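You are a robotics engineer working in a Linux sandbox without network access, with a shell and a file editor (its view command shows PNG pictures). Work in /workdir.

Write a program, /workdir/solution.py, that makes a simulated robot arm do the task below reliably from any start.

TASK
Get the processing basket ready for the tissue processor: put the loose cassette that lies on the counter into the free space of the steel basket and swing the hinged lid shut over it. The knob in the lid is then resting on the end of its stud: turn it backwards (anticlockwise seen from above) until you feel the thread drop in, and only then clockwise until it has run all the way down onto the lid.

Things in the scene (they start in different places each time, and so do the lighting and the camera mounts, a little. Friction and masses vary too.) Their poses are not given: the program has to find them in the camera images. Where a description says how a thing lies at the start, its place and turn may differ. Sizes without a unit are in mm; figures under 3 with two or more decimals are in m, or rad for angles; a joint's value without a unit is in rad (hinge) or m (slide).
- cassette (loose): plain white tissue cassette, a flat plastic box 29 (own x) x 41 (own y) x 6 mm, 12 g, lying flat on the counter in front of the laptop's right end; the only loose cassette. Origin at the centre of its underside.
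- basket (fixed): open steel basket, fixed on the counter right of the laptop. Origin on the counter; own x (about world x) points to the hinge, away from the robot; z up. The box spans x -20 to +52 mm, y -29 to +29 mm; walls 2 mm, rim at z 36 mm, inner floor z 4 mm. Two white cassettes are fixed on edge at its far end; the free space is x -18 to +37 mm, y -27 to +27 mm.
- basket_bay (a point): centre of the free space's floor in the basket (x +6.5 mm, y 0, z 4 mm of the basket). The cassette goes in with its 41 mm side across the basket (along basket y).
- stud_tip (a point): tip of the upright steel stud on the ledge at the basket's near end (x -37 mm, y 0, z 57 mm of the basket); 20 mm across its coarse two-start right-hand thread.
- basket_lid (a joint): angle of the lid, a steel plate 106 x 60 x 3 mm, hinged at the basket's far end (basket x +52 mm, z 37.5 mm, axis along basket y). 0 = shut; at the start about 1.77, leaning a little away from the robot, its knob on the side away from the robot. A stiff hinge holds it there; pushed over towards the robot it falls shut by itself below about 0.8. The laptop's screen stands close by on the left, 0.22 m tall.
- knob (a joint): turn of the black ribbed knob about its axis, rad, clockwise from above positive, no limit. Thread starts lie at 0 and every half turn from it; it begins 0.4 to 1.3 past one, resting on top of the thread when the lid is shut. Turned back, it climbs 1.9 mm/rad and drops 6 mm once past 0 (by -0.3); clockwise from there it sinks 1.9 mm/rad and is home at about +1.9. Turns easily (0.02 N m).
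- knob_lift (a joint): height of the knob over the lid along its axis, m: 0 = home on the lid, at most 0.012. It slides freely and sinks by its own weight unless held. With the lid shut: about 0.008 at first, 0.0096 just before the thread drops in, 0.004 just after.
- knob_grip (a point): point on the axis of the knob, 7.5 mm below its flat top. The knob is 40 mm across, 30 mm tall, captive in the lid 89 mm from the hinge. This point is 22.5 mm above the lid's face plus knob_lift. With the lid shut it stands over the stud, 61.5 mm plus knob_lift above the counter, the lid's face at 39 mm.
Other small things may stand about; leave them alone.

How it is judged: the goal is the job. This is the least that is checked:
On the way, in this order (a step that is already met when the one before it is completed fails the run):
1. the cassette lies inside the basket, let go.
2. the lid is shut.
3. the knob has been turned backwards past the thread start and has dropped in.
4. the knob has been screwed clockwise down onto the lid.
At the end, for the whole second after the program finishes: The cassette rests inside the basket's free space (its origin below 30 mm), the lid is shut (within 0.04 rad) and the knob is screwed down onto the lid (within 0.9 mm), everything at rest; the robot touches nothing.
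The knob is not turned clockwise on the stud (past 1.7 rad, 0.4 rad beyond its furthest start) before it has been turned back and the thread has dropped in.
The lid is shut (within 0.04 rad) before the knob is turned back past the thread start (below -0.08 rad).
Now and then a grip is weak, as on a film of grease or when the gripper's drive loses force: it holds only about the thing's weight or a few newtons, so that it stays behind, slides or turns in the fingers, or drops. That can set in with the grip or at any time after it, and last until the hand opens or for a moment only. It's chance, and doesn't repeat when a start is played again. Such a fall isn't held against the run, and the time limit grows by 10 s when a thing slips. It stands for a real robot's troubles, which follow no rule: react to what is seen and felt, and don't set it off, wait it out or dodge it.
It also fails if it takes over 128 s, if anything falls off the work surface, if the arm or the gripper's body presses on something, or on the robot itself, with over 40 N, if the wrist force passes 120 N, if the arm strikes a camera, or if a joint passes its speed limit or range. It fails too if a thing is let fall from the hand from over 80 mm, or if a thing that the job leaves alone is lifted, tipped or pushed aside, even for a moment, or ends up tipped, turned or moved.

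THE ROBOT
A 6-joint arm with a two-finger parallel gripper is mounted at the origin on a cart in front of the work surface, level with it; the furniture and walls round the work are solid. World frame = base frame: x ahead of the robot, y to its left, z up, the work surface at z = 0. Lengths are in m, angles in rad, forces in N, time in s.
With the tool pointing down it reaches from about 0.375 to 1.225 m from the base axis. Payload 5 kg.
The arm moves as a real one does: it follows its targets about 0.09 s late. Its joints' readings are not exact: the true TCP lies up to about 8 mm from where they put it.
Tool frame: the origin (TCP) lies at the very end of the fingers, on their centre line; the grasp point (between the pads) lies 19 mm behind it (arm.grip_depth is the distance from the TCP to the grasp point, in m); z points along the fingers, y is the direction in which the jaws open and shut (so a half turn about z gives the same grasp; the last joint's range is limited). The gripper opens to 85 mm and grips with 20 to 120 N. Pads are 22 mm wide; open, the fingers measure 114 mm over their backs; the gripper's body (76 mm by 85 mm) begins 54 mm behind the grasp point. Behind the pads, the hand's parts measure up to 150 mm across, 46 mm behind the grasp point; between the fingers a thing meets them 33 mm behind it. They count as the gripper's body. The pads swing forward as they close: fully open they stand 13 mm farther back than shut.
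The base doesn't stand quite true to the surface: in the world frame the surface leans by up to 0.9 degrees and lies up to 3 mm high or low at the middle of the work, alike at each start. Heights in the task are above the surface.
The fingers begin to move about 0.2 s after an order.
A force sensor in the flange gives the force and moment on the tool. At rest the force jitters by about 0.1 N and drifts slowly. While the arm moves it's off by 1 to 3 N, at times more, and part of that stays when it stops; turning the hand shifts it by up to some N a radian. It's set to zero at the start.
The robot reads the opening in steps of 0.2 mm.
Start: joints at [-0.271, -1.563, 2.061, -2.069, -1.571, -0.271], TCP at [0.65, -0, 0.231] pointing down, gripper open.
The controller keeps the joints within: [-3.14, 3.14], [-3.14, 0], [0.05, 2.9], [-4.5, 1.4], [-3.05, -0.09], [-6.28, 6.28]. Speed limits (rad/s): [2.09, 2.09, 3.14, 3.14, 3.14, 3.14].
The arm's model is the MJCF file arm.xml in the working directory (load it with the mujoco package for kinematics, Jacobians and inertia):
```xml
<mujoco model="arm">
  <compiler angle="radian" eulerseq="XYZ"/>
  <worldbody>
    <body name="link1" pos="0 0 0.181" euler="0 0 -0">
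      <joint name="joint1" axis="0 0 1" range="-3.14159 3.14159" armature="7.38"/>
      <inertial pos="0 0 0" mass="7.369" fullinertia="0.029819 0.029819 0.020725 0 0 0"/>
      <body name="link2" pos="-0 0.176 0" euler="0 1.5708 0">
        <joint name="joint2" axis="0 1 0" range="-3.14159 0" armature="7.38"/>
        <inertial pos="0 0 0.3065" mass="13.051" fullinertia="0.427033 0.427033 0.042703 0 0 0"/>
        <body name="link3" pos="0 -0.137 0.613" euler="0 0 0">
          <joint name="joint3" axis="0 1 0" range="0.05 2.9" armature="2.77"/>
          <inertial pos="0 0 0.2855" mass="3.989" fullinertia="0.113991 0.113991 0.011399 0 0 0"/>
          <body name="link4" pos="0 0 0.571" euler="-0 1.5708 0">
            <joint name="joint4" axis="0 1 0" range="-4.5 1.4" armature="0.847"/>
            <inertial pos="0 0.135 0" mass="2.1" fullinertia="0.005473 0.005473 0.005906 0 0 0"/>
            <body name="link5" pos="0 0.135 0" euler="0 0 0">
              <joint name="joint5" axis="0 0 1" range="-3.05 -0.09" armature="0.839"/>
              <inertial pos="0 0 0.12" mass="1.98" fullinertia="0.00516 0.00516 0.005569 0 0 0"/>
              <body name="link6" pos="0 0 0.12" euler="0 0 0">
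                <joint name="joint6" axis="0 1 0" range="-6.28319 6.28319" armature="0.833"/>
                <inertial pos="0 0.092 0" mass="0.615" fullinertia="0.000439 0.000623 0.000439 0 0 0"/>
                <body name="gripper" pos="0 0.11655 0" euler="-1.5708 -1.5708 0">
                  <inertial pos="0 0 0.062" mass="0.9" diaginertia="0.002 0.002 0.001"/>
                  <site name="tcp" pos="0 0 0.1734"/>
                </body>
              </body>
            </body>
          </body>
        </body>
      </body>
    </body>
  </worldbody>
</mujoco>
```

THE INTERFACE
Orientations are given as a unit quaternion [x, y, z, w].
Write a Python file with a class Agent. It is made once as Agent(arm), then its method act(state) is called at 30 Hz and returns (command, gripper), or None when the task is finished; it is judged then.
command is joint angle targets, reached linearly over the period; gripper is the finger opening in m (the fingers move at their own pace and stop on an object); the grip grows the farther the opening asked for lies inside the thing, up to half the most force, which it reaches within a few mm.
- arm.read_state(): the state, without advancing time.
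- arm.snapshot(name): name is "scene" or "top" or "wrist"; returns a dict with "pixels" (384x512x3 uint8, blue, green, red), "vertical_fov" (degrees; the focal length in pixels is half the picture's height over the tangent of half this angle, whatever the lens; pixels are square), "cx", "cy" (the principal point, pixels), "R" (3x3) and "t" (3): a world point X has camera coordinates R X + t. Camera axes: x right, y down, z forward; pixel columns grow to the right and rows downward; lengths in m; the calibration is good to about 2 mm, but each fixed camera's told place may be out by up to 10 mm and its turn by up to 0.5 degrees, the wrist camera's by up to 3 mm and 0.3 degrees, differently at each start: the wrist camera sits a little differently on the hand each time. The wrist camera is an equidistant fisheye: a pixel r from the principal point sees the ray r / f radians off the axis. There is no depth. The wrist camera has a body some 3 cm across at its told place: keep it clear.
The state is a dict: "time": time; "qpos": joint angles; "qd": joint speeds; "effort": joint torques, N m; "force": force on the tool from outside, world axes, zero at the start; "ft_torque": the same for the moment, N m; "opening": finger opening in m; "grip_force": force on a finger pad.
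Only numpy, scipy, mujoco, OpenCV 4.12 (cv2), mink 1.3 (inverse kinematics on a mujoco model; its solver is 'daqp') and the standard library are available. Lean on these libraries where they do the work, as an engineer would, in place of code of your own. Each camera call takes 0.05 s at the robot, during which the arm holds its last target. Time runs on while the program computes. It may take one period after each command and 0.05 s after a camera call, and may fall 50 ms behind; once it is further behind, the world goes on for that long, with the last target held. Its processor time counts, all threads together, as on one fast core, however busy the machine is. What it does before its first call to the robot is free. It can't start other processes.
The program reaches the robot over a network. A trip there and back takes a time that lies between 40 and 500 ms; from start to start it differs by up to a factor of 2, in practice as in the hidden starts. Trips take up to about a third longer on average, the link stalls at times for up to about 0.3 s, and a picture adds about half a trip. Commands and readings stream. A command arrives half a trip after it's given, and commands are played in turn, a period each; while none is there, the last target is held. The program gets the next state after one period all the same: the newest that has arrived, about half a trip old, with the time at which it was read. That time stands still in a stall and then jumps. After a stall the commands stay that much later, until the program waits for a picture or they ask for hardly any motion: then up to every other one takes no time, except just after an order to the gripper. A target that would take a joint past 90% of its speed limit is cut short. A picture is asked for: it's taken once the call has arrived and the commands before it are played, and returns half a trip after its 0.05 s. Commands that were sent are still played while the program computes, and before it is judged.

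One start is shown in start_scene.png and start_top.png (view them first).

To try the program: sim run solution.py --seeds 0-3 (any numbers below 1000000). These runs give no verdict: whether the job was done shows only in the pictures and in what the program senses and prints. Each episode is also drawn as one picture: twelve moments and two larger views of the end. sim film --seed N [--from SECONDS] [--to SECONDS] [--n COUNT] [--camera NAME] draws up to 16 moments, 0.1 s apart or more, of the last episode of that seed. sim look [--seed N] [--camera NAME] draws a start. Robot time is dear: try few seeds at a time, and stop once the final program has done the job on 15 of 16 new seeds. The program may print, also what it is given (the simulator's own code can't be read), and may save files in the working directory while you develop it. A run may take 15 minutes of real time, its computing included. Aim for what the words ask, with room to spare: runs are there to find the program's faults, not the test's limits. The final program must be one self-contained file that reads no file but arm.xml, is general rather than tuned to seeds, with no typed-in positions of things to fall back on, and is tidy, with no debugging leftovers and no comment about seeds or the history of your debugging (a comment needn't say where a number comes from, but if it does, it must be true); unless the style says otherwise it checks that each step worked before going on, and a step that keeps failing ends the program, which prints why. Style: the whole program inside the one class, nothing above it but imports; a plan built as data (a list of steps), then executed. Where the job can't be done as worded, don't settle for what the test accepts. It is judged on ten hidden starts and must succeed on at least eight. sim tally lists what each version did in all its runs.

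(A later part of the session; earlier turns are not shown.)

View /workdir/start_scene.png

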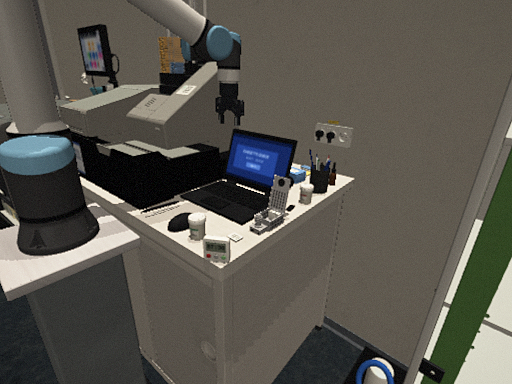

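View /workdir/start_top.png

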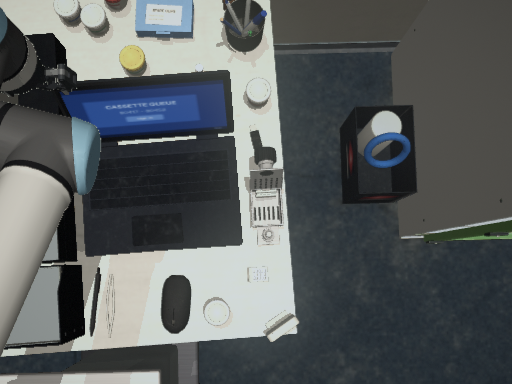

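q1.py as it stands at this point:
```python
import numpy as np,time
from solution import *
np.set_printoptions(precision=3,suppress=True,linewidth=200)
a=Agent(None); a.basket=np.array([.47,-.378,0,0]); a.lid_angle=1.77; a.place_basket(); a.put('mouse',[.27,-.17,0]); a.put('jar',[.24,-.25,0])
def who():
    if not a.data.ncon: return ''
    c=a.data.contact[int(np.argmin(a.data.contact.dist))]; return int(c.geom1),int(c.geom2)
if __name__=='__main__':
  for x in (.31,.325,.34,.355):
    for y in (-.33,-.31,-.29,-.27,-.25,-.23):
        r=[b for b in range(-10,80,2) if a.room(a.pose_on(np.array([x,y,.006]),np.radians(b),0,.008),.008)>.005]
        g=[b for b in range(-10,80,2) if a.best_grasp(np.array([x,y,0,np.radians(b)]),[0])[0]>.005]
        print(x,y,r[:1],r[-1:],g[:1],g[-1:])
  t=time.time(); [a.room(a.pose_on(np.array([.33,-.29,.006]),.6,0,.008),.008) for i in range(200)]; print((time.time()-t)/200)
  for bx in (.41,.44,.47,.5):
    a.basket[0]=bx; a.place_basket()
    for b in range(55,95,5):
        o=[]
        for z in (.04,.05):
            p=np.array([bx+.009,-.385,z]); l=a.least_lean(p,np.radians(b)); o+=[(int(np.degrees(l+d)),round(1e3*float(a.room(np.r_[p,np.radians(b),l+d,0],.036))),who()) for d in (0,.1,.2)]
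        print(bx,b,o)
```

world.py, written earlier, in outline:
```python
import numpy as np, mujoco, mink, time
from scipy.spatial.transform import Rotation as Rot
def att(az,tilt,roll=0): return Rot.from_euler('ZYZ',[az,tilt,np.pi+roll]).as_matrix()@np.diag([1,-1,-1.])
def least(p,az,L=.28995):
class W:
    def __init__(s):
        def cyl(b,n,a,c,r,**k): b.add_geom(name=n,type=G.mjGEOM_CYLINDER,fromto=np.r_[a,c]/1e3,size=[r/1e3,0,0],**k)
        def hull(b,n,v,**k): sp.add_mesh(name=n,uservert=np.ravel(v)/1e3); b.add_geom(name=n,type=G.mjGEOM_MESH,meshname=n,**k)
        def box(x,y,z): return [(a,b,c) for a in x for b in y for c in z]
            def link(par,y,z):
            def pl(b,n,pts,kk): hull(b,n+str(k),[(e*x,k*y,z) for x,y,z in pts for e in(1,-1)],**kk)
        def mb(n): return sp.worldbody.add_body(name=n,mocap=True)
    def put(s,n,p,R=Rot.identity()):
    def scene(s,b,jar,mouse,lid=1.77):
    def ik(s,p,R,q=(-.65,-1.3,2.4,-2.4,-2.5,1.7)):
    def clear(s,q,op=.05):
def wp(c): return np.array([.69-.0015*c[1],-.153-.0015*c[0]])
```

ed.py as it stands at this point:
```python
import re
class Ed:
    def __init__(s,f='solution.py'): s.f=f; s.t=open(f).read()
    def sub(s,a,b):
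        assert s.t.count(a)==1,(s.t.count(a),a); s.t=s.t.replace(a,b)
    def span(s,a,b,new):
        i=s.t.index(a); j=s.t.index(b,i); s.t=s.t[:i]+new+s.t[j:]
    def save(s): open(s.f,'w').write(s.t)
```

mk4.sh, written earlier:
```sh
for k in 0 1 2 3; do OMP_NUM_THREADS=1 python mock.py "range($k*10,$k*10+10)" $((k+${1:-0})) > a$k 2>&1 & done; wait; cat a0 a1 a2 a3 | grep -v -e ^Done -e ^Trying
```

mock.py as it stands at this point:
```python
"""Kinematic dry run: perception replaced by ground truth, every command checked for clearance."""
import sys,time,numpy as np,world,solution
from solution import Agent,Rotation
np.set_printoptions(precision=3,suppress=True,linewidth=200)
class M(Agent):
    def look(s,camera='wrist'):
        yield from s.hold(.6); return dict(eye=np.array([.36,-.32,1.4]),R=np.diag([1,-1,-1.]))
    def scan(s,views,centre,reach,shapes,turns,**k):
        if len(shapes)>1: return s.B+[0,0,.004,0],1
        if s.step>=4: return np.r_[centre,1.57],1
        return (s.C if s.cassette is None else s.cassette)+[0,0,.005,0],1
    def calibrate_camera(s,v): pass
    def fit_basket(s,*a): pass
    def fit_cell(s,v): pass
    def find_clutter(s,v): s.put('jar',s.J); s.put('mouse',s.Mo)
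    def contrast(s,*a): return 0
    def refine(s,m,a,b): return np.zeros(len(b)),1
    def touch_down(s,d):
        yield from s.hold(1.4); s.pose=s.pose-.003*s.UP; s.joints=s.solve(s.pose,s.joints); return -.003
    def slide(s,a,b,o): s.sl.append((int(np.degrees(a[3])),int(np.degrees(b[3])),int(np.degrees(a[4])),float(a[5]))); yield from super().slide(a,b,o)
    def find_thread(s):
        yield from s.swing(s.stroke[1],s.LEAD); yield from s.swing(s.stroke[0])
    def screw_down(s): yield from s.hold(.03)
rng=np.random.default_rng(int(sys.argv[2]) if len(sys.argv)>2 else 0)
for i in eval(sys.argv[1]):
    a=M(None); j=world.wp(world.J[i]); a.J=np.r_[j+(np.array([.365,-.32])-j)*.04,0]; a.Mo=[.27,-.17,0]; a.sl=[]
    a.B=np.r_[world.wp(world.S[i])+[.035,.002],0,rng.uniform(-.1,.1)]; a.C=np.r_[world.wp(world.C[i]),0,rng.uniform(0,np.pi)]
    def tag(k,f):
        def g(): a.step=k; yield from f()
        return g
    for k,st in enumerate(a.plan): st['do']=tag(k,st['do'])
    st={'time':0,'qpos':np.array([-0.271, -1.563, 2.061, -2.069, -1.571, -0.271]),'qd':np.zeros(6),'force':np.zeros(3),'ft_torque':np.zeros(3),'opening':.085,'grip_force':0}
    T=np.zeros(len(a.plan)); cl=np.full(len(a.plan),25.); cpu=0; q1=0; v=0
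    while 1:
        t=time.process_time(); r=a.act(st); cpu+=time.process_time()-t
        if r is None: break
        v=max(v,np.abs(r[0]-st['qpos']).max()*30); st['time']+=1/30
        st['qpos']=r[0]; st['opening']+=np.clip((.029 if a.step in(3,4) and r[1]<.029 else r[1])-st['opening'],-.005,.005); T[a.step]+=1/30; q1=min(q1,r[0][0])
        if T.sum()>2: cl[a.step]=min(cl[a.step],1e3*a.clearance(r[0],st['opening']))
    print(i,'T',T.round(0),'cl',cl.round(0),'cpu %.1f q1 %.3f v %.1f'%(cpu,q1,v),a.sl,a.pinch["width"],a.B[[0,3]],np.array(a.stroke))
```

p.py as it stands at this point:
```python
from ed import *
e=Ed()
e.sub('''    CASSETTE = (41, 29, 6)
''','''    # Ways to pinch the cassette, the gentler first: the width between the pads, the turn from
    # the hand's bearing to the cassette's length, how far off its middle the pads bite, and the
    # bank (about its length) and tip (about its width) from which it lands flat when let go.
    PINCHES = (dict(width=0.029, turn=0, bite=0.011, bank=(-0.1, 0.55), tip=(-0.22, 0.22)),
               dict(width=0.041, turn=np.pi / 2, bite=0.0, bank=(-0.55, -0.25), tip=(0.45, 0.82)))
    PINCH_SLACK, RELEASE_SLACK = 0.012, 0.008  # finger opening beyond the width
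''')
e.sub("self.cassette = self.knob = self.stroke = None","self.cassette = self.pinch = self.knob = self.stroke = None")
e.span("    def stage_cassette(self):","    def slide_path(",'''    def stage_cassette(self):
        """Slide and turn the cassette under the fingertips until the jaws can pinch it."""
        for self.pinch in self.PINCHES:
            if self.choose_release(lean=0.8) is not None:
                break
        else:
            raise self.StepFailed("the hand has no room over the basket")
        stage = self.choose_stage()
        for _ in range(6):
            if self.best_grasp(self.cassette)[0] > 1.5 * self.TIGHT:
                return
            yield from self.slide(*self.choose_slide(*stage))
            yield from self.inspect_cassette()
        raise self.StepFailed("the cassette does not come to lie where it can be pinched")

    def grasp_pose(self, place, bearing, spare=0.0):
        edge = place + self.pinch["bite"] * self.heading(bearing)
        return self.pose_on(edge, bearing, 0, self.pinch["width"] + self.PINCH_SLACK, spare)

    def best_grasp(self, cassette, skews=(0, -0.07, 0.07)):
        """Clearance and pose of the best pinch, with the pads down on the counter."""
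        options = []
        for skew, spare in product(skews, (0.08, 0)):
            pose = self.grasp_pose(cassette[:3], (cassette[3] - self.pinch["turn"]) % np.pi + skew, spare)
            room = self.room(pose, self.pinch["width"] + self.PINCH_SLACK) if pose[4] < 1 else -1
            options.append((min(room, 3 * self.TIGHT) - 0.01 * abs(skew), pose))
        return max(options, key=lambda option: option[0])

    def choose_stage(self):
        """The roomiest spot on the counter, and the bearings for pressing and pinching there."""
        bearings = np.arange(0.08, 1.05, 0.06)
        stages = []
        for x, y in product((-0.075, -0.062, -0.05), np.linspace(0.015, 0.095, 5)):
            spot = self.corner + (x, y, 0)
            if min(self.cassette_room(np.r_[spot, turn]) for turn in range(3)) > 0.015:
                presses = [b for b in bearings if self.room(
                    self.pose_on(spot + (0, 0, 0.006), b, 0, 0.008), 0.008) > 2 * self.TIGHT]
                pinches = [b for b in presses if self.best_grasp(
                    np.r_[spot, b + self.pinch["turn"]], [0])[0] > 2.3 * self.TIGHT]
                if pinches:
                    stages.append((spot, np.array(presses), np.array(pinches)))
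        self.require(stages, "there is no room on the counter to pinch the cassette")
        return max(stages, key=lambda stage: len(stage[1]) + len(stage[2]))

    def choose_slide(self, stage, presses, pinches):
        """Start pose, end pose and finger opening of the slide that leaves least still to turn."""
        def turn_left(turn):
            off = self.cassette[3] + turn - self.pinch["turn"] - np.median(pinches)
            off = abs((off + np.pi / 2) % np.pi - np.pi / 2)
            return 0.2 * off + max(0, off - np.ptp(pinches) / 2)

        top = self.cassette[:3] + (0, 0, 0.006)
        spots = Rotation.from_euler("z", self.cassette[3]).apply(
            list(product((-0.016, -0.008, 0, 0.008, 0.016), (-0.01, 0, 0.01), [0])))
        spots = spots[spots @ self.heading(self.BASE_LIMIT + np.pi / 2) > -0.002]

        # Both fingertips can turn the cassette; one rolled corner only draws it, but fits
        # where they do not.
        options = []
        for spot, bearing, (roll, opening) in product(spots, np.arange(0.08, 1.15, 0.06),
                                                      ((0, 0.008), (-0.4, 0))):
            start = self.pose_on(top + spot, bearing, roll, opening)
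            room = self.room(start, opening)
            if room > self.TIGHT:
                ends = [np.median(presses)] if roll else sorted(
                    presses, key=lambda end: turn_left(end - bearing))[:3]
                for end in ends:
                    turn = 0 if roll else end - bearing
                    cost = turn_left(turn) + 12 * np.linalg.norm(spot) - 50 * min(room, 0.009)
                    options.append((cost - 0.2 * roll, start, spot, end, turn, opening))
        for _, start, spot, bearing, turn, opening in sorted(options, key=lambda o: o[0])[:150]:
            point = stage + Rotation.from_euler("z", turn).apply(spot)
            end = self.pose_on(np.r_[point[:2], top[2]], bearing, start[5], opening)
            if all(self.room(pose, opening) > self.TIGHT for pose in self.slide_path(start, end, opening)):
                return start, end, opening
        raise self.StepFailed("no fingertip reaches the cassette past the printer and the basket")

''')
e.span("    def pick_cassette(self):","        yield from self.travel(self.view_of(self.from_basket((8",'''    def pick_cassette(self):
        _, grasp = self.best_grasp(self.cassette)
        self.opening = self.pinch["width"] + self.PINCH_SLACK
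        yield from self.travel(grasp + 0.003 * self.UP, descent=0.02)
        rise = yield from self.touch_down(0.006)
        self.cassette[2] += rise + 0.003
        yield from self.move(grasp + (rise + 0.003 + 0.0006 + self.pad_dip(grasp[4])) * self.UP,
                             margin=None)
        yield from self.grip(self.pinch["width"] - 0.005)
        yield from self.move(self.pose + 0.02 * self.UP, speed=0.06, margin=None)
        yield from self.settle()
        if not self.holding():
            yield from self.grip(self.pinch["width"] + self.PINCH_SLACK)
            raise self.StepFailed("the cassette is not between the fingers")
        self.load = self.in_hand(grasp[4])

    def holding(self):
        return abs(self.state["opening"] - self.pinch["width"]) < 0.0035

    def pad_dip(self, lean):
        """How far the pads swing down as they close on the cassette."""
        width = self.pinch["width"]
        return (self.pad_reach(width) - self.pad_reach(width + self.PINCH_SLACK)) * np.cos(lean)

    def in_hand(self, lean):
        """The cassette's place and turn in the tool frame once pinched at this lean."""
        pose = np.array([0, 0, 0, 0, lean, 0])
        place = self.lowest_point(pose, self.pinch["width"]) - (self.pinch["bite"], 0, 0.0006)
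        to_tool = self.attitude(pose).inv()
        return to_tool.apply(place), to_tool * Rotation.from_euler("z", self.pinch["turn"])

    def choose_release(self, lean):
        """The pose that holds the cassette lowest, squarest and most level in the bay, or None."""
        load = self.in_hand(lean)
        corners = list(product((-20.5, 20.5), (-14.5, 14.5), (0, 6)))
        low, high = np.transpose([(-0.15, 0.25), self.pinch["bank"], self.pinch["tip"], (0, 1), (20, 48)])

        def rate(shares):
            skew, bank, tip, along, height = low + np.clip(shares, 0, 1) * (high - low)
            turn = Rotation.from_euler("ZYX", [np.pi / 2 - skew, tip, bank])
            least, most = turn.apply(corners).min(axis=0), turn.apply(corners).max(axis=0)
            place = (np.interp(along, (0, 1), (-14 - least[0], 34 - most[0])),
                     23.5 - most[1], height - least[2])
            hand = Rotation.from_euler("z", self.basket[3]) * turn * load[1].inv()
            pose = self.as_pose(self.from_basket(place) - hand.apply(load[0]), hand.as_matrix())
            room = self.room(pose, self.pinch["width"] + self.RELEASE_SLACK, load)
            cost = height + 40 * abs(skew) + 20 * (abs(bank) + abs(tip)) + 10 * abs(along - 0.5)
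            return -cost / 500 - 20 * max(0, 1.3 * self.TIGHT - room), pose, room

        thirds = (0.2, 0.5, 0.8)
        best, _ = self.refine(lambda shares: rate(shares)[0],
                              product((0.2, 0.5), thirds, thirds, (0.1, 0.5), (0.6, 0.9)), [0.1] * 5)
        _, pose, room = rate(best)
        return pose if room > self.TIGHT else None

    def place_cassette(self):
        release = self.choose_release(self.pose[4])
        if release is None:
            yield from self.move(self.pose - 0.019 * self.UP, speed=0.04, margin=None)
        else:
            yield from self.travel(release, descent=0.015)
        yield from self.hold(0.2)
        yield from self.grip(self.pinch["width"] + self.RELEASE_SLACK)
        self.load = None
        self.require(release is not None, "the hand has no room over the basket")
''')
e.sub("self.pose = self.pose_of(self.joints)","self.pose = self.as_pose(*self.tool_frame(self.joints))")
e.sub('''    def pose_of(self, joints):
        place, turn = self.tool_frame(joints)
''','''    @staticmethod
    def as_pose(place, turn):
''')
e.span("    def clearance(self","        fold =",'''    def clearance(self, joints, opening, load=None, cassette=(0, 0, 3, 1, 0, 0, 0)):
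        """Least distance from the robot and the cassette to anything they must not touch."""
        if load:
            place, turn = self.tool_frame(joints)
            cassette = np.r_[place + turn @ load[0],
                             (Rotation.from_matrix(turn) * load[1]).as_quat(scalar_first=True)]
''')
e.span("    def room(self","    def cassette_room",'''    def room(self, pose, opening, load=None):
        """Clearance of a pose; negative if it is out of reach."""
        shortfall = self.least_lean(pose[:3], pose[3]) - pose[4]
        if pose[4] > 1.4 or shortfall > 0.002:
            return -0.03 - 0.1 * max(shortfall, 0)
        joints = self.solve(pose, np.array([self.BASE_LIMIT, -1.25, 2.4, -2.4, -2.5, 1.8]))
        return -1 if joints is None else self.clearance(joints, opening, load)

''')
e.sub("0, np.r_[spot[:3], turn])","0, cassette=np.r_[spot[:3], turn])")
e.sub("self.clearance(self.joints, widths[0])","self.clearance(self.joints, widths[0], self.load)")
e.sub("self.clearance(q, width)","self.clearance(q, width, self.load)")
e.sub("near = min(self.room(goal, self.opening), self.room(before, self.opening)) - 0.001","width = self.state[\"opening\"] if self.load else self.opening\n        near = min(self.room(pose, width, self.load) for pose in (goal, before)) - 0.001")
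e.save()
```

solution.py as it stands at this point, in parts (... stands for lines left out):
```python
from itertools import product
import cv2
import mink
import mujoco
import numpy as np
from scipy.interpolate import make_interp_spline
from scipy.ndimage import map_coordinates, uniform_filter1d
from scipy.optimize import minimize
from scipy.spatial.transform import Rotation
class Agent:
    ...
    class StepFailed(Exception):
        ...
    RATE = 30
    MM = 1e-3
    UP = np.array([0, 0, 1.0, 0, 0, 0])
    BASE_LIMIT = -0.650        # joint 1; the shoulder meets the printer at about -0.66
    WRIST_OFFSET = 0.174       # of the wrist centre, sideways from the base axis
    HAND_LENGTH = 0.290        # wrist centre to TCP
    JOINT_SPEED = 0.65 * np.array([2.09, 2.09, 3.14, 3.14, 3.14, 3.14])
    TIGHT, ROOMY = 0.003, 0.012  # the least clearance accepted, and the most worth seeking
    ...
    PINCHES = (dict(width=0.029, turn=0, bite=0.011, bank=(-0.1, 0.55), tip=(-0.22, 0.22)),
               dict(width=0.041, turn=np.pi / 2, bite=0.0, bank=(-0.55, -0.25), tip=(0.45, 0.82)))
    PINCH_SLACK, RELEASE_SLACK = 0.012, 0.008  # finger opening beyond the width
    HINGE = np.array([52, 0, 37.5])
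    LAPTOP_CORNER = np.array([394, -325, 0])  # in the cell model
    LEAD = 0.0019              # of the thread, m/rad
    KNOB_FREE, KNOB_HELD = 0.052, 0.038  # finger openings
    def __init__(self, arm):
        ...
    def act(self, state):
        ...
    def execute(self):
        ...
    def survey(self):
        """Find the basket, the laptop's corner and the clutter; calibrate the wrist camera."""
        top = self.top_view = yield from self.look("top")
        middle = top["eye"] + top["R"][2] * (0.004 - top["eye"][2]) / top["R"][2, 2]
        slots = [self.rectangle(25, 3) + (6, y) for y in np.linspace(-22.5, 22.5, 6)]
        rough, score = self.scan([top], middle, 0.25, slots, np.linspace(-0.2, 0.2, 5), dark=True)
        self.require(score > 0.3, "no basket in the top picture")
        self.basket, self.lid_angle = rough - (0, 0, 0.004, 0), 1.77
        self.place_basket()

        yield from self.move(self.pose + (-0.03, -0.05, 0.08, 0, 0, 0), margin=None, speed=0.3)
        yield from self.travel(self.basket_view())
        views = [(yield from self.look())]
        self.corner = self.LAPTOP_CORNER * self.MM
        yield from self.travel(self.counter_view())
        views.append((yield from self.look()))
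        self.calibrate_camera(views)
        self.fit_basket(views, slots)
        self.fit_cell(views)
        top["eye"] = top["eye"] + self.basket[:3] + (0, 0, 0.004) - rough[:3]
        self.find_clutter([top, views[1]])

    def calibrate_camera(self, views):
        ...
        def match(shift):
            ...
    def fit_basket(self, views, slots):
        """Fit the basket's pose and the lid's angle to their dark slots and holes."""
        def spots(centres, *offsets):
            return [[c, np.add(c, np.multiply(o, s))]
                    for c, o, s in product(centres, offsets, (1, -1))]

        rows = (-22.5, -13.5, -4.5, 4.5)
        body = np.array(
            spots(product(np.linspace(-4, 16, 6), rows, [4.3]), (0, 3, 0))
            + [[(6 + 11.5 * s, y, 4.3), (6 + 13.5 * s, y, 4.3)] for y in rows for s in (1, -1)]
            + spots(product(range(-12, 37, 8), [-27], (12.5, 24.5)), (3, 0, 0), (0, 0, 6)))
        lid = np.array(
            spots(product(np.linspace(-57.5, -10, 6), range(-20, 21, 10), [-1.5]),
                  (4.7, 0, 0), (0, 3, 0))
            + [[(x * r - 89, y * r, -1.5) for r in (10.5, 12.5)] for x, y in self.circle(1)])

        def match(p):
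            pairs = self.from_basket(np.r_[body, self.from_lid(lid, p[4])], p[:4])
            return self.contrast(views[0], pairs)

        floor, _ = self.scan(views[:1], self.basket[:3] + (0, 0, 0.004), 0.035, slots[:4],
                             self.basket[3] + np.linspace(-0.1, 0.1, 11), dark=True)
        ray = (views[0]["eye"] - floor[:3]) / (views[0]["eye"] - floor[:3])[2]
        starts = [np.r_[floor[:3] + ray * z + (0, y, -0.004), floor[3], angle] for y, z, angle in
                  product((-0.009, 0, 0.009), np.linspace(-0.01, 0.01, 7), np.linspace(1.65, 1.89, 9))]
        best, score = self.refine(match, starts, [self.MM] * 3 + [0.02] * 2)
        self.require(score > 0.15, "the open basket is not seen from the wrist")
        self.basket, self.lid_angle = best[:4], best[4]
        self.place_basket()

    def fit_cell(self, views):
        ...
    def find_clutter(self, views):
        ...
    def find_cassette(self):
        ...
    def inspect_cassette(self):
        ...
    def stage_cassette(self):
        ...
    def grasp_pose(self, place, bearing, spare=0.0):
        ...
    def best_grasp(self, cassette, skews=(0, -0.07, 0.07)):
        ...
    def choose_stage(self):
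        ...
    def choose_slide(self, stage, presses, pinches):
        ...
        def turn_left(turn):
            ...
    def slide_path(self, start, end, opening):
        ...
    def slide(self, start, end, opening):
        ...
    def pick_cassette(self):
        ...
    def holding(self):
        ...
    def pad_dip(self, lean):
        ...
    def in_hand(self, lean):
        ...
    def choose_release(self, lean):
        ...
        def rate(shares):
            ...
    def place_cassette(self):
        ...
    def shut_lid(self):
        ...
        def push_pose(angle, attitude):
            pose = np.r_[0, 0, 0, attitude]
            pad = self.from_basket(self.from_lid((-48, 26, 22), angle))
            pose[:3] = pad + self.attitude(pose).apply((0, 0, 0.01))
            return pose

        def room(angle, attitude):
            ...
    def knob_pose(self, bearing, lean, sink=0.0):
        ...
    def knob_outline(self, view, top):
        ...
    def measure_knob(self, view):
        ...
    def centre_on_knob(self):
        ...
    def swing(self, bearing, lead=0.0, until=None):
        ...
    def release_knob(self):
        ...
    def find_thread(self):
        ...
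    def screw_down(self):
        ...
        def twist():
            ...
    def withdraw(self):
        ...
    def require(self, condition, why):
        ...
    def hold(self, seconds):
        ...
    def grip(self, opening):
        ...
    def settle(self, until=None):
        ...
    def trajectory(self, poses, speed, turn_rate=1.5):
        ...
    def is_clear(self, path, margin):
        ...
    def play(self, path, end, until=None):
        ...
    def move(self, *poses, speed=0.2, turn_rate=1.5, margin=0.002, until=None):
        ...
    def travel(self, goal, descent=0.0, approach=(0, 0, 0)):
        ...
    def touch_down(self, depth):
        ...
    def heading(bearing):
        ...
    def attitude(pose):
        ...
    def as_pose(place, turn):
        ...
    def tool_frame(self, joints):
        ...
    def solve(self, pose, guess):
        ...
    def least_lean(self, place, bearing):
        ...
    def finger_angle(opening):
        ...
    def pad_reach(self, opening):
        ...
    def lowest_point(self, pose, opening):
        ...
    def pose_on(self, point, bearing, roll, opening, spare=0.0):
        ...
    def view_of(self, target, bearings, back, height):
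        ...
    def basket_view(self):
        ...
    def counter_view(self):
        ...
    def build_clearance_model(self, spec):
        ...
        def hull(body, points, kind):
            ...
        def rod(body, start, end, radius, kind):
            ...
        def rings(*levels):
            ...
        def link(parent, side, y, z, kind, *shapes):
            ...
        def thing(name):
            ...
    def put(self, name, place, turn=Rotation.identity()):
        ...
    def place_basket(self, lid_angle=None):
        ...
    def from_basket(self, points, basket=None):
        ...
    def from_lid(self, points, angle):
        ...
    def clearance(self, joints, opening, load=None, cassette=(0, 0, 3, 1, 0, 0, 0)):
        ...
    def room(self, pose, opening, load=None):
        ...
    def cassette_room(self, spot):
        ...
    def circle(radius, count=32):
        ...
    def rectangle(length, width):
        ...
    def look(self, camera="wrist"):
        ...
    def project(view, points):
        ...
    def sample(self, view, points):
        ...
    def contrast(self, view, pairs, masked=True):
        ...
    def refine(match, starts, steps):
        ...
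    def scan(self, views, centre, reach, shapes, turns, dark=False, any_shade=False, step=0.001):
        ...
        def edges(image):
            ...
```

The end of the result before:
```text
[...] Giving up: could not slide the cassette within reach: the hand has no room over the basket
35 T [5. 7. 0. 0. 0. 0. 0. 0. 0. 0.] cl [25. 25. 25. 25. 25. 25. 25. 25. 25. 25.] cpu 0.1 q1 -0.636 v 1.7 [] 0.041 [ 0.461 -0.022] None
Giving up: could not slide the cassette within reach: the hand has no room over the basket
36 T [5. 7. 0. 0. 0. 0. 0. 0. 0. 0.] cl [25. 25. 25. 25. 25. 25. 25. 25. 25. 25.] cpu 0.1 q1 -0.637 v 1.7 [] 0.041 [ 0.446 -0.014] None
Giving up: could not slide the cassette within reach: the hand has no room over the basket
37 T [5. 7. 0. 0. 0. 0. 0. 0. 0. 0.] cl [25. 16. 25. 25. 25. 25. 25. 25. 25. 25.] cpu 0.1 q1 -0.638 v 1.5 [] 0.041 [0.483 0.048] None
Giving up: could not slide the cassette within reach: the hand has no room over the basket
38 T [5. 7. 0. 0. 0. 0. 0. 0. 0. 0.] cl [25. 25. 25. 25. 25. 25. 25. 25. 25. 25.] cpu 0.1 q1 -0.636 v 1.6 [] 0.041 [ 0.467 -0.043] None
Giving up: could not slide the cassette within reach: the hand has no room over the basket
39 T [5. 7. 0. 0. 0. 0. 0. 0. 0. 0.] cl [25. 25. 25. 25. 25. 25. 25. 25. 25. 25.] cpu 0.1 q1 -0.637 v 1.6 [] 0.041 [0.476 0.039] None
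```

```bash
cd /workdir; sed -i 's/def refine(s,m,a,b): return np.zeros(len(b)),1/def refine(s,m,a,b): return Agent.refine(m,a,b) if len(b)==5 else (np.zeros(len(b)),1)/' mock.py; sed -i "s/T.round(0),'cl',cl.round(0)/T.round(0).astype(int),'cl',cl.round(0).astype(int)/; s/'cpu %.1f q1 %.3f v %.1f'%(cpu,q1,v)/'cpu %.0f'%cpu,'BAD'*int(q1<-.6521 or v>2.2)/" mock.py; bash mk4.sh
```

```text
0 T [5 2 5 4 4 4 5 2 0 1] cl [ 25  25  16  11   4 -13   4   5   6   6] cpu 2  [(32, 11, 55, 0.0)] 0.029 [0.48  0.027] [1.   1.45 1.04]
Giving up: could not slide the cassette within reach: no fingertip reaches the cassette past the printer and the basket
1 T [5 7 0 0 0 0 0 0 0 0] cl [25 19 25 25 25 25 25 25 25 25] cpu 3  [] 0.029 [ 0.467 -0.092] None
Giving up: could not pick the cassette up: the cassette is not between the fingers
2 T [ 5 10  5 18  0  0  0  0  0  0] cl [25 17 12  7 25 25 25 25 25 25] cpu 4  [(42, 11, 57, 0.0)] 0.041 [0.455 0.063] None
Giving up: could not pick the cassette up: the cassette is not between the fingers
3 T [ 5 10  0 18  0  0  0  0  0  0] cl [25 25 25  9 25 25 25 25 25 25] cpu 3  [] 0.041 [0.441 0.021] None
Giving up: could not shut the lid: the hand has no room behind the lid
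4 T [5 2 6 4 4 0 0 0 0 0] cl [25 25  8  8  4 25 25 25 25 25] cpu 2  [(35, 56, 67, 0.0)] 0.029 [0.501 0.009] None
Giving up: could not shut the lid: the hand has no room behind the lid
5 T [5 2 5 4 5 0 0 0 0 0] cl [25 25  7 10  4 25 25 25 25 25] cpu 2  [(32, 49, 65, 0.0)] 0.029 [0.495 0.063] None
Giving up: could not shut the lid: there is no clear way for the arm
6 T [5 2 6 4 5 0 0 0 0 0] cl [25 25  7 11  4 25 25 25 25 25] cpu 2  [(28, 49, 67, 0.0)] 0.029 [0.476 0.071] None
Giving up: could not shut the lid: there is no clear way for the arm
7 T [5 2 6 4 5 0 0 0 0 0] cl [25 25  3 11  3 25 25 25 25 25] cpu 2  [(45, 42, 66, 0.0)] 0.029 [0.473 0.046] None
Giving up: could not pick the cassette up: the cassette is not between the fingers
8 T [ 5 10  6 18  0  0  0  0  0  0] cl [25 17  7 12 25 25 25 25 25 25] cpu 3  [(38, 49, 67, 0.0)] 0.041 [0.419 0.073] None
Giving up: could not shut the lid: the hand has no room behind the lid
9 T [5 2 7 4 4 0 0 0 0 0] cl [25 13  4 11  4 25 25 25 25 25] cpu 2  [(56, 11, 65, 0.0)] 0.029 [ 0.492 -0.04 ] None
Giving up: could not shut the lid: the hand has no room behind the lid
10 T [5 2 5 4 5 0 0 0 0 0] cl [25 25  7 10  4 25 25 25 25 25] cpu 2  [(28, 49, 62, 0.0)] 0.029 [0.504 0.002] None
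11 T [ 5  2 10  4  4  5  4  2  0  1] cl [ 25  25  12  11   4 -14   4   4   6   6] cpu 2  [(35, 49, 67, 0.0), (11, 35, 54, 0.0)] 0.029 [ 0.443 -0.071] [0.8  1.2  1.04]
Giving up: could not pick the cassette up: the cassette is not between the fingers
12 T [ 5 11  6 18  0  0  0  0  0  0] cl [25 15  7  8 25 25 25 25 25 25] cpu 4  [(28, 49, 64, 0.0)] 0.041 [ 0.422 -0.038] None
Giving up: could not shut the lid: the hand has no room behind the lid
13 T [ 5  2 10  4  4  0  0  0  0  0] cl [25 17  9  8  4 25 25 25 25 25] cpu 2  [(49, 28, 67, 0.0), (38, 28, 55, 0.0)] 0.029 [0.495 0.066] None
Giving up: could not shut the lid: the hand has no room behind the lid
14 T [5 2 5 4 4 0 0 0 0 0] cl [25 25  7 11  4 25 25 25 25 25] cpu 2  [(28, 49, 66, 0.0)] 0.029 [0.494 0.01 ] None
Giving up: could not shut the lid: the hand has no room behind the lid
15 T [ 5  2 10  4  4  0  0  0  0  0] cl [25 25 16 10  4 25 25 25 25 25] cpu 2  [(38, 11, 52, 0.0), (45, 11, 38, 0.0)] 0.029 [0.495 0.051] None
16 T [ 5  2 11  4  5  4  3  2  0  1] cl [ 25  25   7   7   4 -13   6   6   6   6] cpu 2  [(42, 49, 63, 0.0), (11, 49, 54, 0.0)] 0.029 [ 0.476 -0.034] [0.8  1.25 0.92]
Giving up: could not shut the lid: the hand has no room behind the lid
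17 T [5 2 6 4 4 0 0 0 0 0] cl [25 25  9  9  4 25 25 25 25 25] cpu 2  [(49, 11, 66, 0.0)] 0.029 [ 0.492 -0.039] None
18 T [5 2 6 4 4 4 4 2 0 1] cl [ 25  25   8  10   4 -13   6   6   6   6] cpu 2  [(45, 11, 68, 0.0)] 0.029 [ 0.464 -0.073] [0.75 1.25 0.92]
19 T [5 2 6 4 4 4 3 2 0 1] cl [ 25  22   9   7   4 -13   6   6   6   6] cpu 2  [(35, 4, 64, 0.0)] 0.029 [ 0.471 -0.059] [0.65 1.15 0.86]
20 T [5 2 6 4 5 4 4 2 0 1] cl [ 25  25   9  11   4 -14   6   6   6   6] cpu 2  [(45, 21, 64, 0.0)] 0.029 [ 0.452 -0.048] [0.8  1.2  0.98]
21 T [5 2 5 4 5 4 3 2 0 1] cl [ 25  25  13  11   3 -14   6   6   6   6] cpu 2  [(25, 38, 54, 0.0)] 0.029 [0.488 0.063] [0.75 1.3  0.86]
22 T [ 5  2 10  4  5  4  4  2  0  1] cl [ 25  25   7   9   4 -15   6   6   6   6] cpu 2  [(25, 49, 59, 0.0), (11, 49, 54, 0.0)] 0.029 [0.458 0.02 ] [0.8  1.25 0.98]
Giving up: could not shut the lid: the hand has no room behind the lid
23 T [5 2 6 4 4 0 0 0 0 0] cl [25 20  3  9  4 25 25 25 25 25] cpu 2  [(45, 45, 62, 0.0)] 0.029 [ 0.485 -0.062] None
24 T [ 5  2 10  4  4  4  3  2  0  1] cl [ 25  25   8   9   4 -14   6   6   6   6] cpu 2  [(42, 11, 66, 0.0), (49, 11, 38, 0.0)] 0.029 [ 0.458 -0.045] [0.7  1.15 0.92]
25 T [5 2 7 4 5 4 4 2 0 1] cl [ 25  25   9   8   3 -15   6   6   6   6] cpu 1  [(45, 30, 64, -0.4)] 0.029 [0.446 0.012] [0.85 1.25 1.1 ]
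Giving up: could not slide the cassette within reach: no fingertip reaches the cassette past the printer and the basket
26 T [5 7 0 0 0 0 0 0 0 0] cl [25 25 25 25 25 25 25 25 25 25] cpu 2  [] 0.041 [ 0.404 -0.013] None
27 T [ 5  2 11  4  4  4  3  2  0  1] cl [ 25  19   6  10   4 -12   6   6   6   6] cpu 2  [(52, 11, 64, 0.0), (45, 11, 38, 0.0)] 0.029 [ 0.488 -0.015] [0.75 1.3  0.86]
28 T [ 5  2 14  4  5  4  3  2  0  1] cl [ 25  25   7  11   4 -12   6   6   6   6] cpu 3  [(28, 49, 63, 0.0), (11, 49, 54, 0.0), (11, 38, 54, 0.0)] 0.029 [0.494 0.093] [0.65 1.2  0.8 ]
29 T [5 2 6 4 4 5 3 2 0 1] cl [ 25  25   3  11   4 -14   6   6   6   6] cpu 2  [(42, 35, 67, 0.0)] 0.029 [ 0.44  -0.022] [0.7  1.15 0.98]
Giving up: could not shut the lid: the hand has no room behind the lid
30 T [5 2 6 4 4 0 0 0 0 0] cl [25 25  8 11  4 25 25 25 25 25] cpu 2  [(45, 32, 68, 0.0)] 0.029 [ 0.483 -0.083] None
Giving up: could not slide the cassette within reach: no fingertip reaches the cassette past the printer and the basket
31 T [5 7 0 0 0 0 0 0 0 0] cl [25 15 25 25 25 25 25 25 25 25] cpu 2  [] 0.029 [0.497 0.06 ] None
32 T [5 2 6 4 4 4 4 2 0 1] cl [ 25  25   9   9   4 -13   5   5   6   6] cpu 2  [(45, 11, 60, 0.0)] 0.029 [ 0.446 -0.081] [0.75 1.2  0.98]
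33 T [5 2 5 4 4 4 3 2 0 1] cl [ 25  25  10  11   4 -14   6   6   6   6] cpu 2  [(28, 28, 56, 0.0)] 0.029 [ 0.462 -0.004] [0.75 1.2  0.92]
Giving up: could not pick the cassette up: the cassette is not between the fingers
34 T [ 5 10 10 18  0  0  0  0  0  0] cl [25 12  8  7 25 25 25 25 25 25] cpu 4  [(42, 11, 50, 0.0), (49, 11, 38, 0.0)] 0.041 [0.432 0.047] None
35 T [ 5  2 10  4  4  4  4  2  0  1] cl [ 25  25  10  11   3 -14   6   6   6   6] cpu 2  [(38, 11, 68, 0.0), (45, 11, 38, 0.0)] 0.029 [ 0.461 -0.022] [0.85 1.25 0.98]
36 T [ 5  2 11  4  4  4  4  2  0  1] cl [ 25  25   9  11   4 -14   6   6   6   6] cpu 2  [(49, 11, 58, 0.0), (45, 11, 38, 0.0)] 0.029 [ 0.446 -0.014] [0.75 1.2  0.98]
37 T [ 5  2 11  4  4  4  3  2  0  1] cl [ 25  16   3  11   4 -13   6   6   6   6] cpu 2  [(52, 30, 62, -0.4), (11, 49, 54, 0.0)] 0.029 [0.483 0.048] [0.7  1.15 0.86]
38 T [ 5  2 10  4  4  4  3  2  0  1] cl [ 25  25   8   9   4 -14   6   6   6   6] cpu 2  [(42, 11, 67, 0.0), (49, 11, 38, 0.0)] 0.029 [ 0.467 -0.043] [0.75 1.2  0.92]
Giving up: could not shut the lid: there is no clear way for the arm
39 T [5 2 6 4 4 0 0 0 0 0] cl [25 25 12 11  3 25 25 25 25 25] cpu 2  [(42, 18, 67, 0.0)] 0.029 [0.476 0.039] None
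```

```bash
cd /workdir; sed -i 's/(.029 if a.step in(3,4) and r\[1\]<.029 else r\[1\])/(max(r[1],a.pinch["width"]) if a.step in(3,4) else r[1])/' mock.py; cat > q4.py <<'E'
from q1 import *; import world,sys
if sys.argv[1]=='lid':
  for bx,yaw in ((.41,.1),(.46,0),(.505,.1),(.505,-.1)):
    a.basket[:]=bx,-.375,0,yaw
    for roll in (-1.57,-1,-.5,0,.5,1,1.57):
        row=[]
        for ang in (1.8,1.1,.25):
            a.place_basket(ang); o=[]
            for b,l in product(np.arange(.6,1.9,.12),np.arange(.5,1.4,.1)):
                p=np.r_[0,0,0,b,l,roll]; p[:3]=a.from_basket(a.from_lid((-48,26,22),ang))+a.attitude(p).apply((0,0,.01)); o.append((round(1e3*float(a.room(p,0))),who(),round(float(b),2),round(float(l),2)))
            row.append(max(o))
        print(bx,yaw,roll,row)
else:
  for i in (1,26,31):
    j=world.wp(world.J[i]); a.put('jar',np.r_[j+(np.array([.365,-.32])-j)*.04,0]); a.basket[:]=np.r_[world.wp(world.S[i])+[.035,.002],0,0]; a.place_basket()
    for d in (.012,.016,.02):
      row=[]
      for roll in (-.9,-.6,-.3,0,.3):
        row.append(max((round(1e3*float(a.room(p:=a.pose_on(np.r_[world.wp(world.C[i]),.006]+d*a.heading(.92),b,roll,0),0))),who(),int(np.degrees(b)),int(np.degrees(p[4]))) for b in np.arange(.6,1.15,.02)))
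      print(i,d,row)
E
python q4.py lid > a1 & python q4.py c; wait; cat a1
```

```text
1 0.012 [(-8, (6, 15), 56, 68), (-2, (4, 15), 59, 69), (-2, (25, 10), 59, 68), (-3, (10, 22), 59, 68), (-1, (10, 24), 59, 69)]
1 0.016 [(-5, (4, 15), 59, 67), (0, (25, 10), 58, 67), (1, (25, 10), 60, 67), (-1, (25, 10), 57, 66), (1, (10, 24), 59, 67)]
1 0.02 [(-3, (6, 15), 60, 65), (2, (25, 10), 59, 65), (2, (25, 10), 60, 65), (1, (2, 18), 60, 65), (2, (10, 24), 58, 65)]
26 0.012 [(-9, (6, 14), 49, 71), (0, (4, 15), 46, 72), (2, (4, 15), 48, 72), (0, (4, 15), 46, 72), (-3, (10, 15), 43, 73)]
26 0.016 [(-6, (6, 14), 48, 70), (3, (6, 14), 46, 70), (5, (4, 15), 46, 70), (5, (4, 15), 45, 70), (-1, (10, 15), 42, 71)]
26 0.02 [(-3, (6, 14), 46, 68), (6, (4, 15), 45, 68), (7, (10, 20), 45, 68), (9, (4, 15), 44, 68), (0, (10, 15), 43, 69)]
31 0.012 [(-7, (6, 14), 45, 70), (1, (6, 14), 42, 72), (0, (28, 6), 42, 72), (-2, (28, 6), 41, 72), (-5, (28, 6), 41, 72)]
31 0.016 [(-4, (6, 14), 45, 68), (3, (4, 15), 41, 70), (3, (28, 6), 41, 70), (2, (28, 6), 38, 71), (-3, (10, 15), 40, 70)]
31 0.02 [(-1, (6, 14), 44, 66), (5, (4, 15), 40, 69), (6, (28, 6), 40, 69), (4, (28, 6), 37, 70), (-1, (28, 6), 40, 68)]
0.41 0.1 -1.57 [(4, (27, 13), 1.2, 0.9), (6, (12, 26), 0.96, 0.9), (7, (8, 26), 0.84, 0.8)]
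0.41 0.1 -1 [(6, (27, 13), 1.2, 0.9), (6, (8, 26), 0.72, 0.9), (6, (8, 26), 1.2, 0.9)]
0.41 0.1 -0.5 [(6, (9, 26), 1.32, 0.9), (6, (9, 26), 1.44, 0.8), (4, (8, 26), 1.2, 0.9)]
0.41 0.1 0 [(5, (9, 26), 1.08, 0.9), (8, (9, 26), 1.2, 0.7), (5, (8, 26), 1.08, 0.8)]
0.41 0.1 0.5 [(5, (9, 26), 1.08, 0.9), (8, (8, 26), 0.72, 0.7), (5, (12, 26), 1.2, 0.9)]
0.41 0.1 1 [(6, (9, 26), 0.84, 0.8), (7, (8, 26), 0.6, 0.8), (4, (12, 26), 1.2, 0.9)]
0.41 0.1 1.57 [(4, (27, 9), 1.2, 0.9), (6, (8, 26), 0.96, 0.9), (7, (12, 26), 0.84, 0.8)]
0.46 0 -1.57 [(4, (13, 26), 1.32, 0.9), (5, (27, 13), 1.68, 0.8), (7, (8, 26), 0.84, 0.7)]
0.46 0 -1 [(7, (27, 13), 1.32, 0.9), (5, (8, 26), 1.56, 0.8), (7, (8, 26), 1.2, 0.7)]
0.46 0 -0.5 [(5, (9, 26), 1.32, 0.9), (6, (9, 26), 1.44, 0.9), (5, (8, 26), 1.2, 0.7)]
0.46 0 0 [(2, (27, 13), 1.08, 0.7), (8, (9, 26), 1.2, 0.6), (6, (8, 26), 0.84, 0.7)]
0.46 0 0.5 [(2, (9, 26), 1.32, 0.9), (8, (8, 26), 0.72, 0.6), (6, (12, 26), 0.96, 0.7)]
0.46 0 1 [(0, (9, 26), 1.44, 0.9), (5, (27, 9), 1.68, 0.8), (5, (12, 26), 1.08, 0.7)]
0.46 0 1.57 [(0, (9, 26), 1.68, 0.9), (5, (27, 9), 1.68, 0.8), (7, (12, 26), 0.84, 0.7)]
0.505 0.1 -1.57 [(1, (13, 26), 1.44, 0.8), (5, (27, 13), 1.8, 0.8), (8, (8, 26), 0.72, 0.6)]
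0.505 0.1 -1 [(5, (27, 13), 1.8, 0.8), (5, (9, 26), 1.68, 0.8), (7, (8, 26), 1.44, 0.7)]
0.505 0.1 -0.5 [(0, (27, 13), 1.68, 0.5), (6, (9, 26), 1.56, 0.8), (6, (8, 26), 1.2, 0.6)]
0.505 0.1 0 [(-4, (9, 26), 1.8, 0.9), (8, (9, 26), 1.32, 0.6), (7, (8, 26), 0.84, 0.6)]
0.505 0.1 0.5 [(-3, (9, 26), 1.8, 0.9), (7, (10, 16), 0.96, 0.5), (7, (12, 26), 0.6, 0.6)]
0.505 0.1 1 [(-8, (5, 16), 1.8, 0.9), (5, (27, 9), 1.8, 0.8), (7, (12, 26), 0.6, 0.6)]
0.505 0.1 1.57 [(-11, (3, 16), 1.32, 0.8), (5, (27, 9), 1.8, 0.8), (8, (12, 26), 0.72, 0.6)]
0.505 -0.1 -1.57 [(1, (13, 26), 1.8, 1.1), (6, (8, 26), 1.68, 0.9), (7, (8, 26), 0.84, 0.6)]
0.505 -0.1 -1 [(6, (8, 26), 1.56, 0.9), (5, (9, 26), 1.56, 0.8), (7, (8, 26), 1.32, 0.6)]
0.505 -0.1 -0.5 [(0, (4, 16), 1.44, 0.6), (6, (9, 26), 1.44, 0.7), (6, (8, 26), 1.08, 0.6)]
0.505 -0.1 0 [(-5, (4, 16), 1.32, 0.5), (7, (9, 26), 1.32, 0.6), (6, (8, 26), 0.96, 0.6)]
0.505 -0.1 0.5 [(-5, (9, 26), 1.8, 0.9), (7, (8, 26), 0.84, 0.5), (6, (12, 26), 1.32, 0.6)]
0.505 -0.1 1 [(-12, (5, 16), 1.8, 0.9), (7, (27, 9), 1.8, 0.9), (6, (12, 26), 0.96, 0.6)]
0.505 -0.1 1.57 [(-10, (5, 16), 1.44, 0.9), (6, (2, 18), 1.8, 1.0), (7, (12, 26), 0.72, 0.6)]
```

```bash
cd /workdir; cat > p.py <<'E'
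from ed import *
e=Ed()
e.sub("(-48, 26, 22)","(-46, 26, 23)")
e.span("        options = []\n        for roll in (0, -0.5)","        self.place_basket()\n        self.require(clearance",'''        attitudes = list(product(np.arange(0.85, 1.9, 0.1), (0.75, 0.82, 0.89, 0.96), [-1.0]))
        keys = [max(attitudes, key=lambda a: min(room(angle, a), 0.006) - 0.001 * abs(a[0] - 1.3))
                for angle in angles[::4]]
        arc = list(zip(angles, make_interp_spline((0, 4, 8), keys, k=1)(range(9))))
        clearance = min(room(*point) for point in arc)
''')
e.sub("(-0.016, -0.008, 0, 0.008, 0.016), (-0.01, 0, 0.01)","(-0.0165, -0.008, 0, 0.008, 0.0165), (-0.0105, 0, 0.0105)")
e.save()
E
python p.py; bash mk4.sh | cut -c1-190
```

```text
0 T [5 2 5 4 4 5 4 2 0 1] cl [ 25  25  16  11   4 -14   5   5   6   6] cpu 2  [(32, 11, 55, 0.0)] 0.029 [0.48  0.027] [1.   1.45 1.04]
Giving up: could not slide the cassette within reach: no fingertip reaches the cassette past the printer and the basket
1 T [5 7 0 0 0 0 0 0 0 0] cl [25 19 25 25 25 25 25 25 25 25] cpu 3  [] 0.029 [ 0.467 -0.092] None
2 T [5 2 5 4 4 5 3 2 0 1] cl [ 25  25  12   7   4 -13   6   6   6   6] cpu 2  [(42, 11, 57, 0.0)] 0.041 [0.455 0.063] [0.8  1.2  0.98]
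3 T [5 2 0 4 4 5 3 2 0 1] cl [ 25  25  25   9   4 -13   6   6   6   6] cpu 1  [] 0.041 [0.441 0.021] [0.8  1.2  1.04]
4 T [5 2 6 4 4 5 3 2 0 1] cl [ 25  25   8   8   4 -15   6   6   6   6] cpu 2  [(35, 56, 67, 0.0)] 0.029 [0.501 0.009] [0.7 1.2 0.8]
Giving up: could not shut the lid: there is no clear way for the arm
5 T [5 2 5 4 5 0 0 0 0 0] cl [25 25  7 10  4 25 25 25 25 25] cpu 2  [(32, 49, 65, 0.0)] 0.029 [0.495 0.063] None
6 T [5 2 6 4 5 5 3 2 0 1] cl [ 25  25   7  11   4 -13   6   6   6   6] cpu 2  [(28, 49, 67, 0.0)] 0.029 [0.476 0.071] [0.8  1.3  0.92]
7 T [5 2 6 4 5 5 3 2 0 1] cl [ 25  25   3  11   3 -13   6   6   6   6] cpu 2  [(45, 42, 66, 0.0)] 0.029 [0.473 0.046] [0.8  1.25 0.92]
8 T [5 2 6 4 4 5 4 2 0 1] cl [ 25  25   7  12   4 -16   5   5   6   6] cpu 2  [(38, 49, 67, 0.0)] 0.041 [0.419 0.073] [0.8  1.15 1.16]
9 T [5 2 7 4 4 5 3 2 0 1] cl [ 25  13   4  11   4 -13   6   6   6   6] cpu 2  [(56, 11, 65, 0.0)] 0.029 [ 0.492 -0.04 ] [0.8  1.25 0.86]
Giving up: could not shut the lid: there is no clear way for the arm
10 T [5 2 5 4 5 0 0 0 0 0] cl [25 25  7 10  4 25 25 25 25 25] cpu 2  [(28, 49, 62, 0.0)] 0.029 [0.504 0.002] None
11 T [ 5  2 10  4  4  5  3  2  0  1] cl [ 25  25  12  11   4 -12   4   4   6   6] cpu 2  [(35, 49, 66, 0.0), (11, 35, 54, 0.0)] 0.029 [ 0.443 -0.071] [0.8  1.2  1.04]
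12 T [5 2 6 4 4 5 3 2 0 1] cl [ 25  25   7   8   4 -13   6   6   6   6] cpu 2  [(28, 49, 64, 0.0)] 0.041 [ 0.422 -0.038] [0.7  1.05 1.04]
Giving up: could not shut the lid: there is no clear way for the arm
13 T [ 5  2 10  4  4  0  0  0  0  0] cl [25 17  9  8  4 25 25 25 25 25] cpu 2  [(49, 28, 67, 0.0), (38, 28, 55, 0.0)] 0.029 [0.495 0.066] None
Giving up: could not shut the lid: there is no clear way for the arm
14 T [5 2 5 4 4 0 0 0 0 0] cl [25 25  7 11  4 25 25 25 25 25] cpu 2  [(28, 49, 66, 0.0)] 0.029 [0.494 0.01 ] None
15 T [ 5  2 10  4  4  5  3  2  0  1] cl [ 25  25  16  10   4 -14   6   6   6   6] cpu 2  [(38, 11, 52, 0.0), (45, 11, 38, 0.0)] 0.029 [0.495 0.051] [0.65 1.3  0.8 ]
16 T [ 5  2 11  4  5  5  3  2  0  1] cl [ 25  25   7   7   4 -13   6   6   6   6] cpu 2  [(42, 49, 63, 0.0), (11, 49, 54, 0.0)] 0.029 [ 0.476 -0.034] [0.8  1.25 0.92]
17 T [5 2 6 4 4 5 3 2 0 1] cl [ 25  25   9   9   4 -13   6   6   6   6] cpu 2  [(49, 11, 66, 0.0)] 0.029 [ 0.492 -0.039] [0.8  1.25 0.86]
18 T [5 2 6 4 4 5 3 2 0 1] cl [ 25  25   8  10   4 -13   6   6   6   6] cpu 2  [(45, 11, 68, 0.0)] 0.029 [ 0.464 -0.073] [0.75 1.25 0.92]
19 T [5 2 6 4 4 5 3 2 0 1] cl [ 25  22   9   7   4 -13   6   6   6   6] cpu 2  [(35, 4, 64, 0.0)] 0.029 [ 0.471 -0.059] [0.65 1.15 0.86]
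20 T [5 2 6 4 5 5 3 2 0 1] cl [ 25  25   9  11   4 -13   6   6   6   6] cpu 2  [(45, 21, 64, 0.0)] 0.029 [ 0.452 -0.048] [0.8  1.2  0.98]
Giving up: could not shut the lid: there is no clear way for the arm
21 T [5 2 5 4 5 0 0 0 0 0] cl [25 25 13 11  3 25 25 25 25 25] cpu 2  [(25, 38, 54, 0.0)] 0.029 [0.488 0.063] None
22 T [ 5  2 10  4  5  5  3  2  0  1] cl [ 25  25   7   9   4 -13   6   6   6   6] cpu 2  [(25, 49, 59, 0.0), (11, 49, 54, 0.0)] 0.029 [0.458 0.02 ] [0.8  1.25 0.98]
Giving up: could not shut the lid: there is no clear way for the arm
23 T [5 2 6 4 4 0 0 0 0 0] cl [25 20  6  9  4 25 25 25 25 25] cpu 2  [(42, 45, 65, 0.0)] 0.029 [ 0.485 -0.062] None
24 T [ 5  2 10  4  4  5  3  2  0  1] cl [ 25  25   8   9   4 -13   6   6   6   6] cpu 2  [(42, 11, 66, 0.0), (49, 11, 38, 0.0)] 0.029 [ 0.458 -0.045] [0.7  1.15 0.92]
25 T [5 2 7 4 5 5 4 2 0 1] cl [ 25  25  10   8   3 -13   5   6   6   6] cpu 2  [(45, 30, 64, -0.4)] 0.029 [0.446 0.012] [0.85 1.25 1.1 ]
Giving up: could not slide the cassette within reach: no fingertip reaches the cassette past the printer and the basket
26 T [5 7 0 0 0 0 0 0 0 0] cl [25 25 25 25 25 25 25 25 25 25] cpu 2  [] 0.041 [ 0.404 -0.013] None
Giving up: could not shut the lid: there is no clear way for the arm
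27 T [ 5  2 11  4  4  0  0  0  0  0] cl [25 19  8 10  4 25 25 25 25 25] cpu 2  [(49, 11, 68, 0.0), (45, 11, 38, 0.0)] 0.029 [ 0.488 -0.015] None
28 T [ 5  2 14  4  5  5  3  2  0  1] cl [ 25  25   7  11   4 -13   6   6   6   6] cpu 3  [(28, 49, 63, 0.0), (11, 49, 54, 0.0), (11, 38, 54, 0.0)] 0.029 [0.494 0.093] [0.65 1.2  0.8 ]
29 T [5 2 6 4 4 5 3 2 0 1] cl [ 25  25   3  11   4 -13   6   6   6   6] cpu 2  [(42, 35, 67, 0.0)] 0.029 [ 0.44  -0.022] [0.7  1.15 0.98]
Giving up: could not shut the lid: there is no clear way for the arm
30 T [5 2 6 4 4 0 0 0 0 0] cl [25 25  8 11  4 25 25 25 25 25] cpu 2  [(45, 32, 68, 0.0)] 0.029 [ 0.483 -0.083] None
Giving up: could not slide the cassette within reach: no fingertip reaches the cassette past the printer and the basket
31 T [5 7 0 0 0 0 0 0 0 0] cl [25 15 25 25 25 25 25 25 25 25] cpu 2  [] 0.029 [0.497 0.06 ] None
32 T [5 2 6 4 4 5 3 2 0 1] cl [ 25  25   9   9   4 -13   5   5   6   6] cpu 2  [(45, 11, 60, 0.0)] 0.029 [ 0.446 -0.081] [0.75 1.2  0.98]
33 T [5 2 5 4 4 5 3 2 0 1] cl [ 25  25  10  11   4 -13   6   6   6   6] cpu 2  [(28, 28, 56, 0.0)] 0.029 [ 0.462 -0.004] [0.75 1.2  0.92]
34 T [ 5  2 10  4  4  5  3  2  0  1] cl [ 25  25   8   7   4 -13   6   6   6   6] cpu 2  [(42, 11, 50, 0.0), (49, 11, 38, 0.0)] 0.041 [0.432 0.047] [0.75 1.1  1.04]
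35 T [ 5  2 10  4  4  5  3  2  0  1] cl [ 25  25  10  11   3 -13   6   6   6   6] cpu 2  [(38, 11, 67, 0.0), (45, 11, 38, 0.0)] 0.029 [ 0.461 -0.022] [0.85 1.25 0.98]
36 T [ 5  2 11  4  4  5  3  2  0  1] cl [ 25  25   9  11   4 -13   6   6   6   6] cpu 2  [(49, 11, 58, 0.0), (45, 11, 38, 0.0)] 0.029 [ 0.446 -0.014] [0.75 1.2  0.98]
Giving up: could not shut the lid: there is no clear way for the arm
37 T [ 5  2 11  4  4  0  0  0  0  0] cl [25 16  3 11  4 25 25 25 25 25] cpu 2  [(52, 30, 61, -0.4), (11, 49, 54, 0.0)] 0.029 [0.483 0.048] None
38 T [ 5  2 10  4  4  5  3  2  0  1] cl [ 25  25   8   9   4 -13   6   6   6   6] cpu 2  [(42, 11, 67, 0.0), (49, 11, 38, 0.0)] 0.029 [ 0.467 -0.043] [0.75 1.2  0.92]
39 T [5 2 6 4 4 5 3 2 0 1] cl [ 25  25  12  11   3 -14   6   6   6   6] cpu 2  [(42, 18, 67, 0.0)] 0.029 [0.476 0.039] [0.65 1.2  0.86]
```

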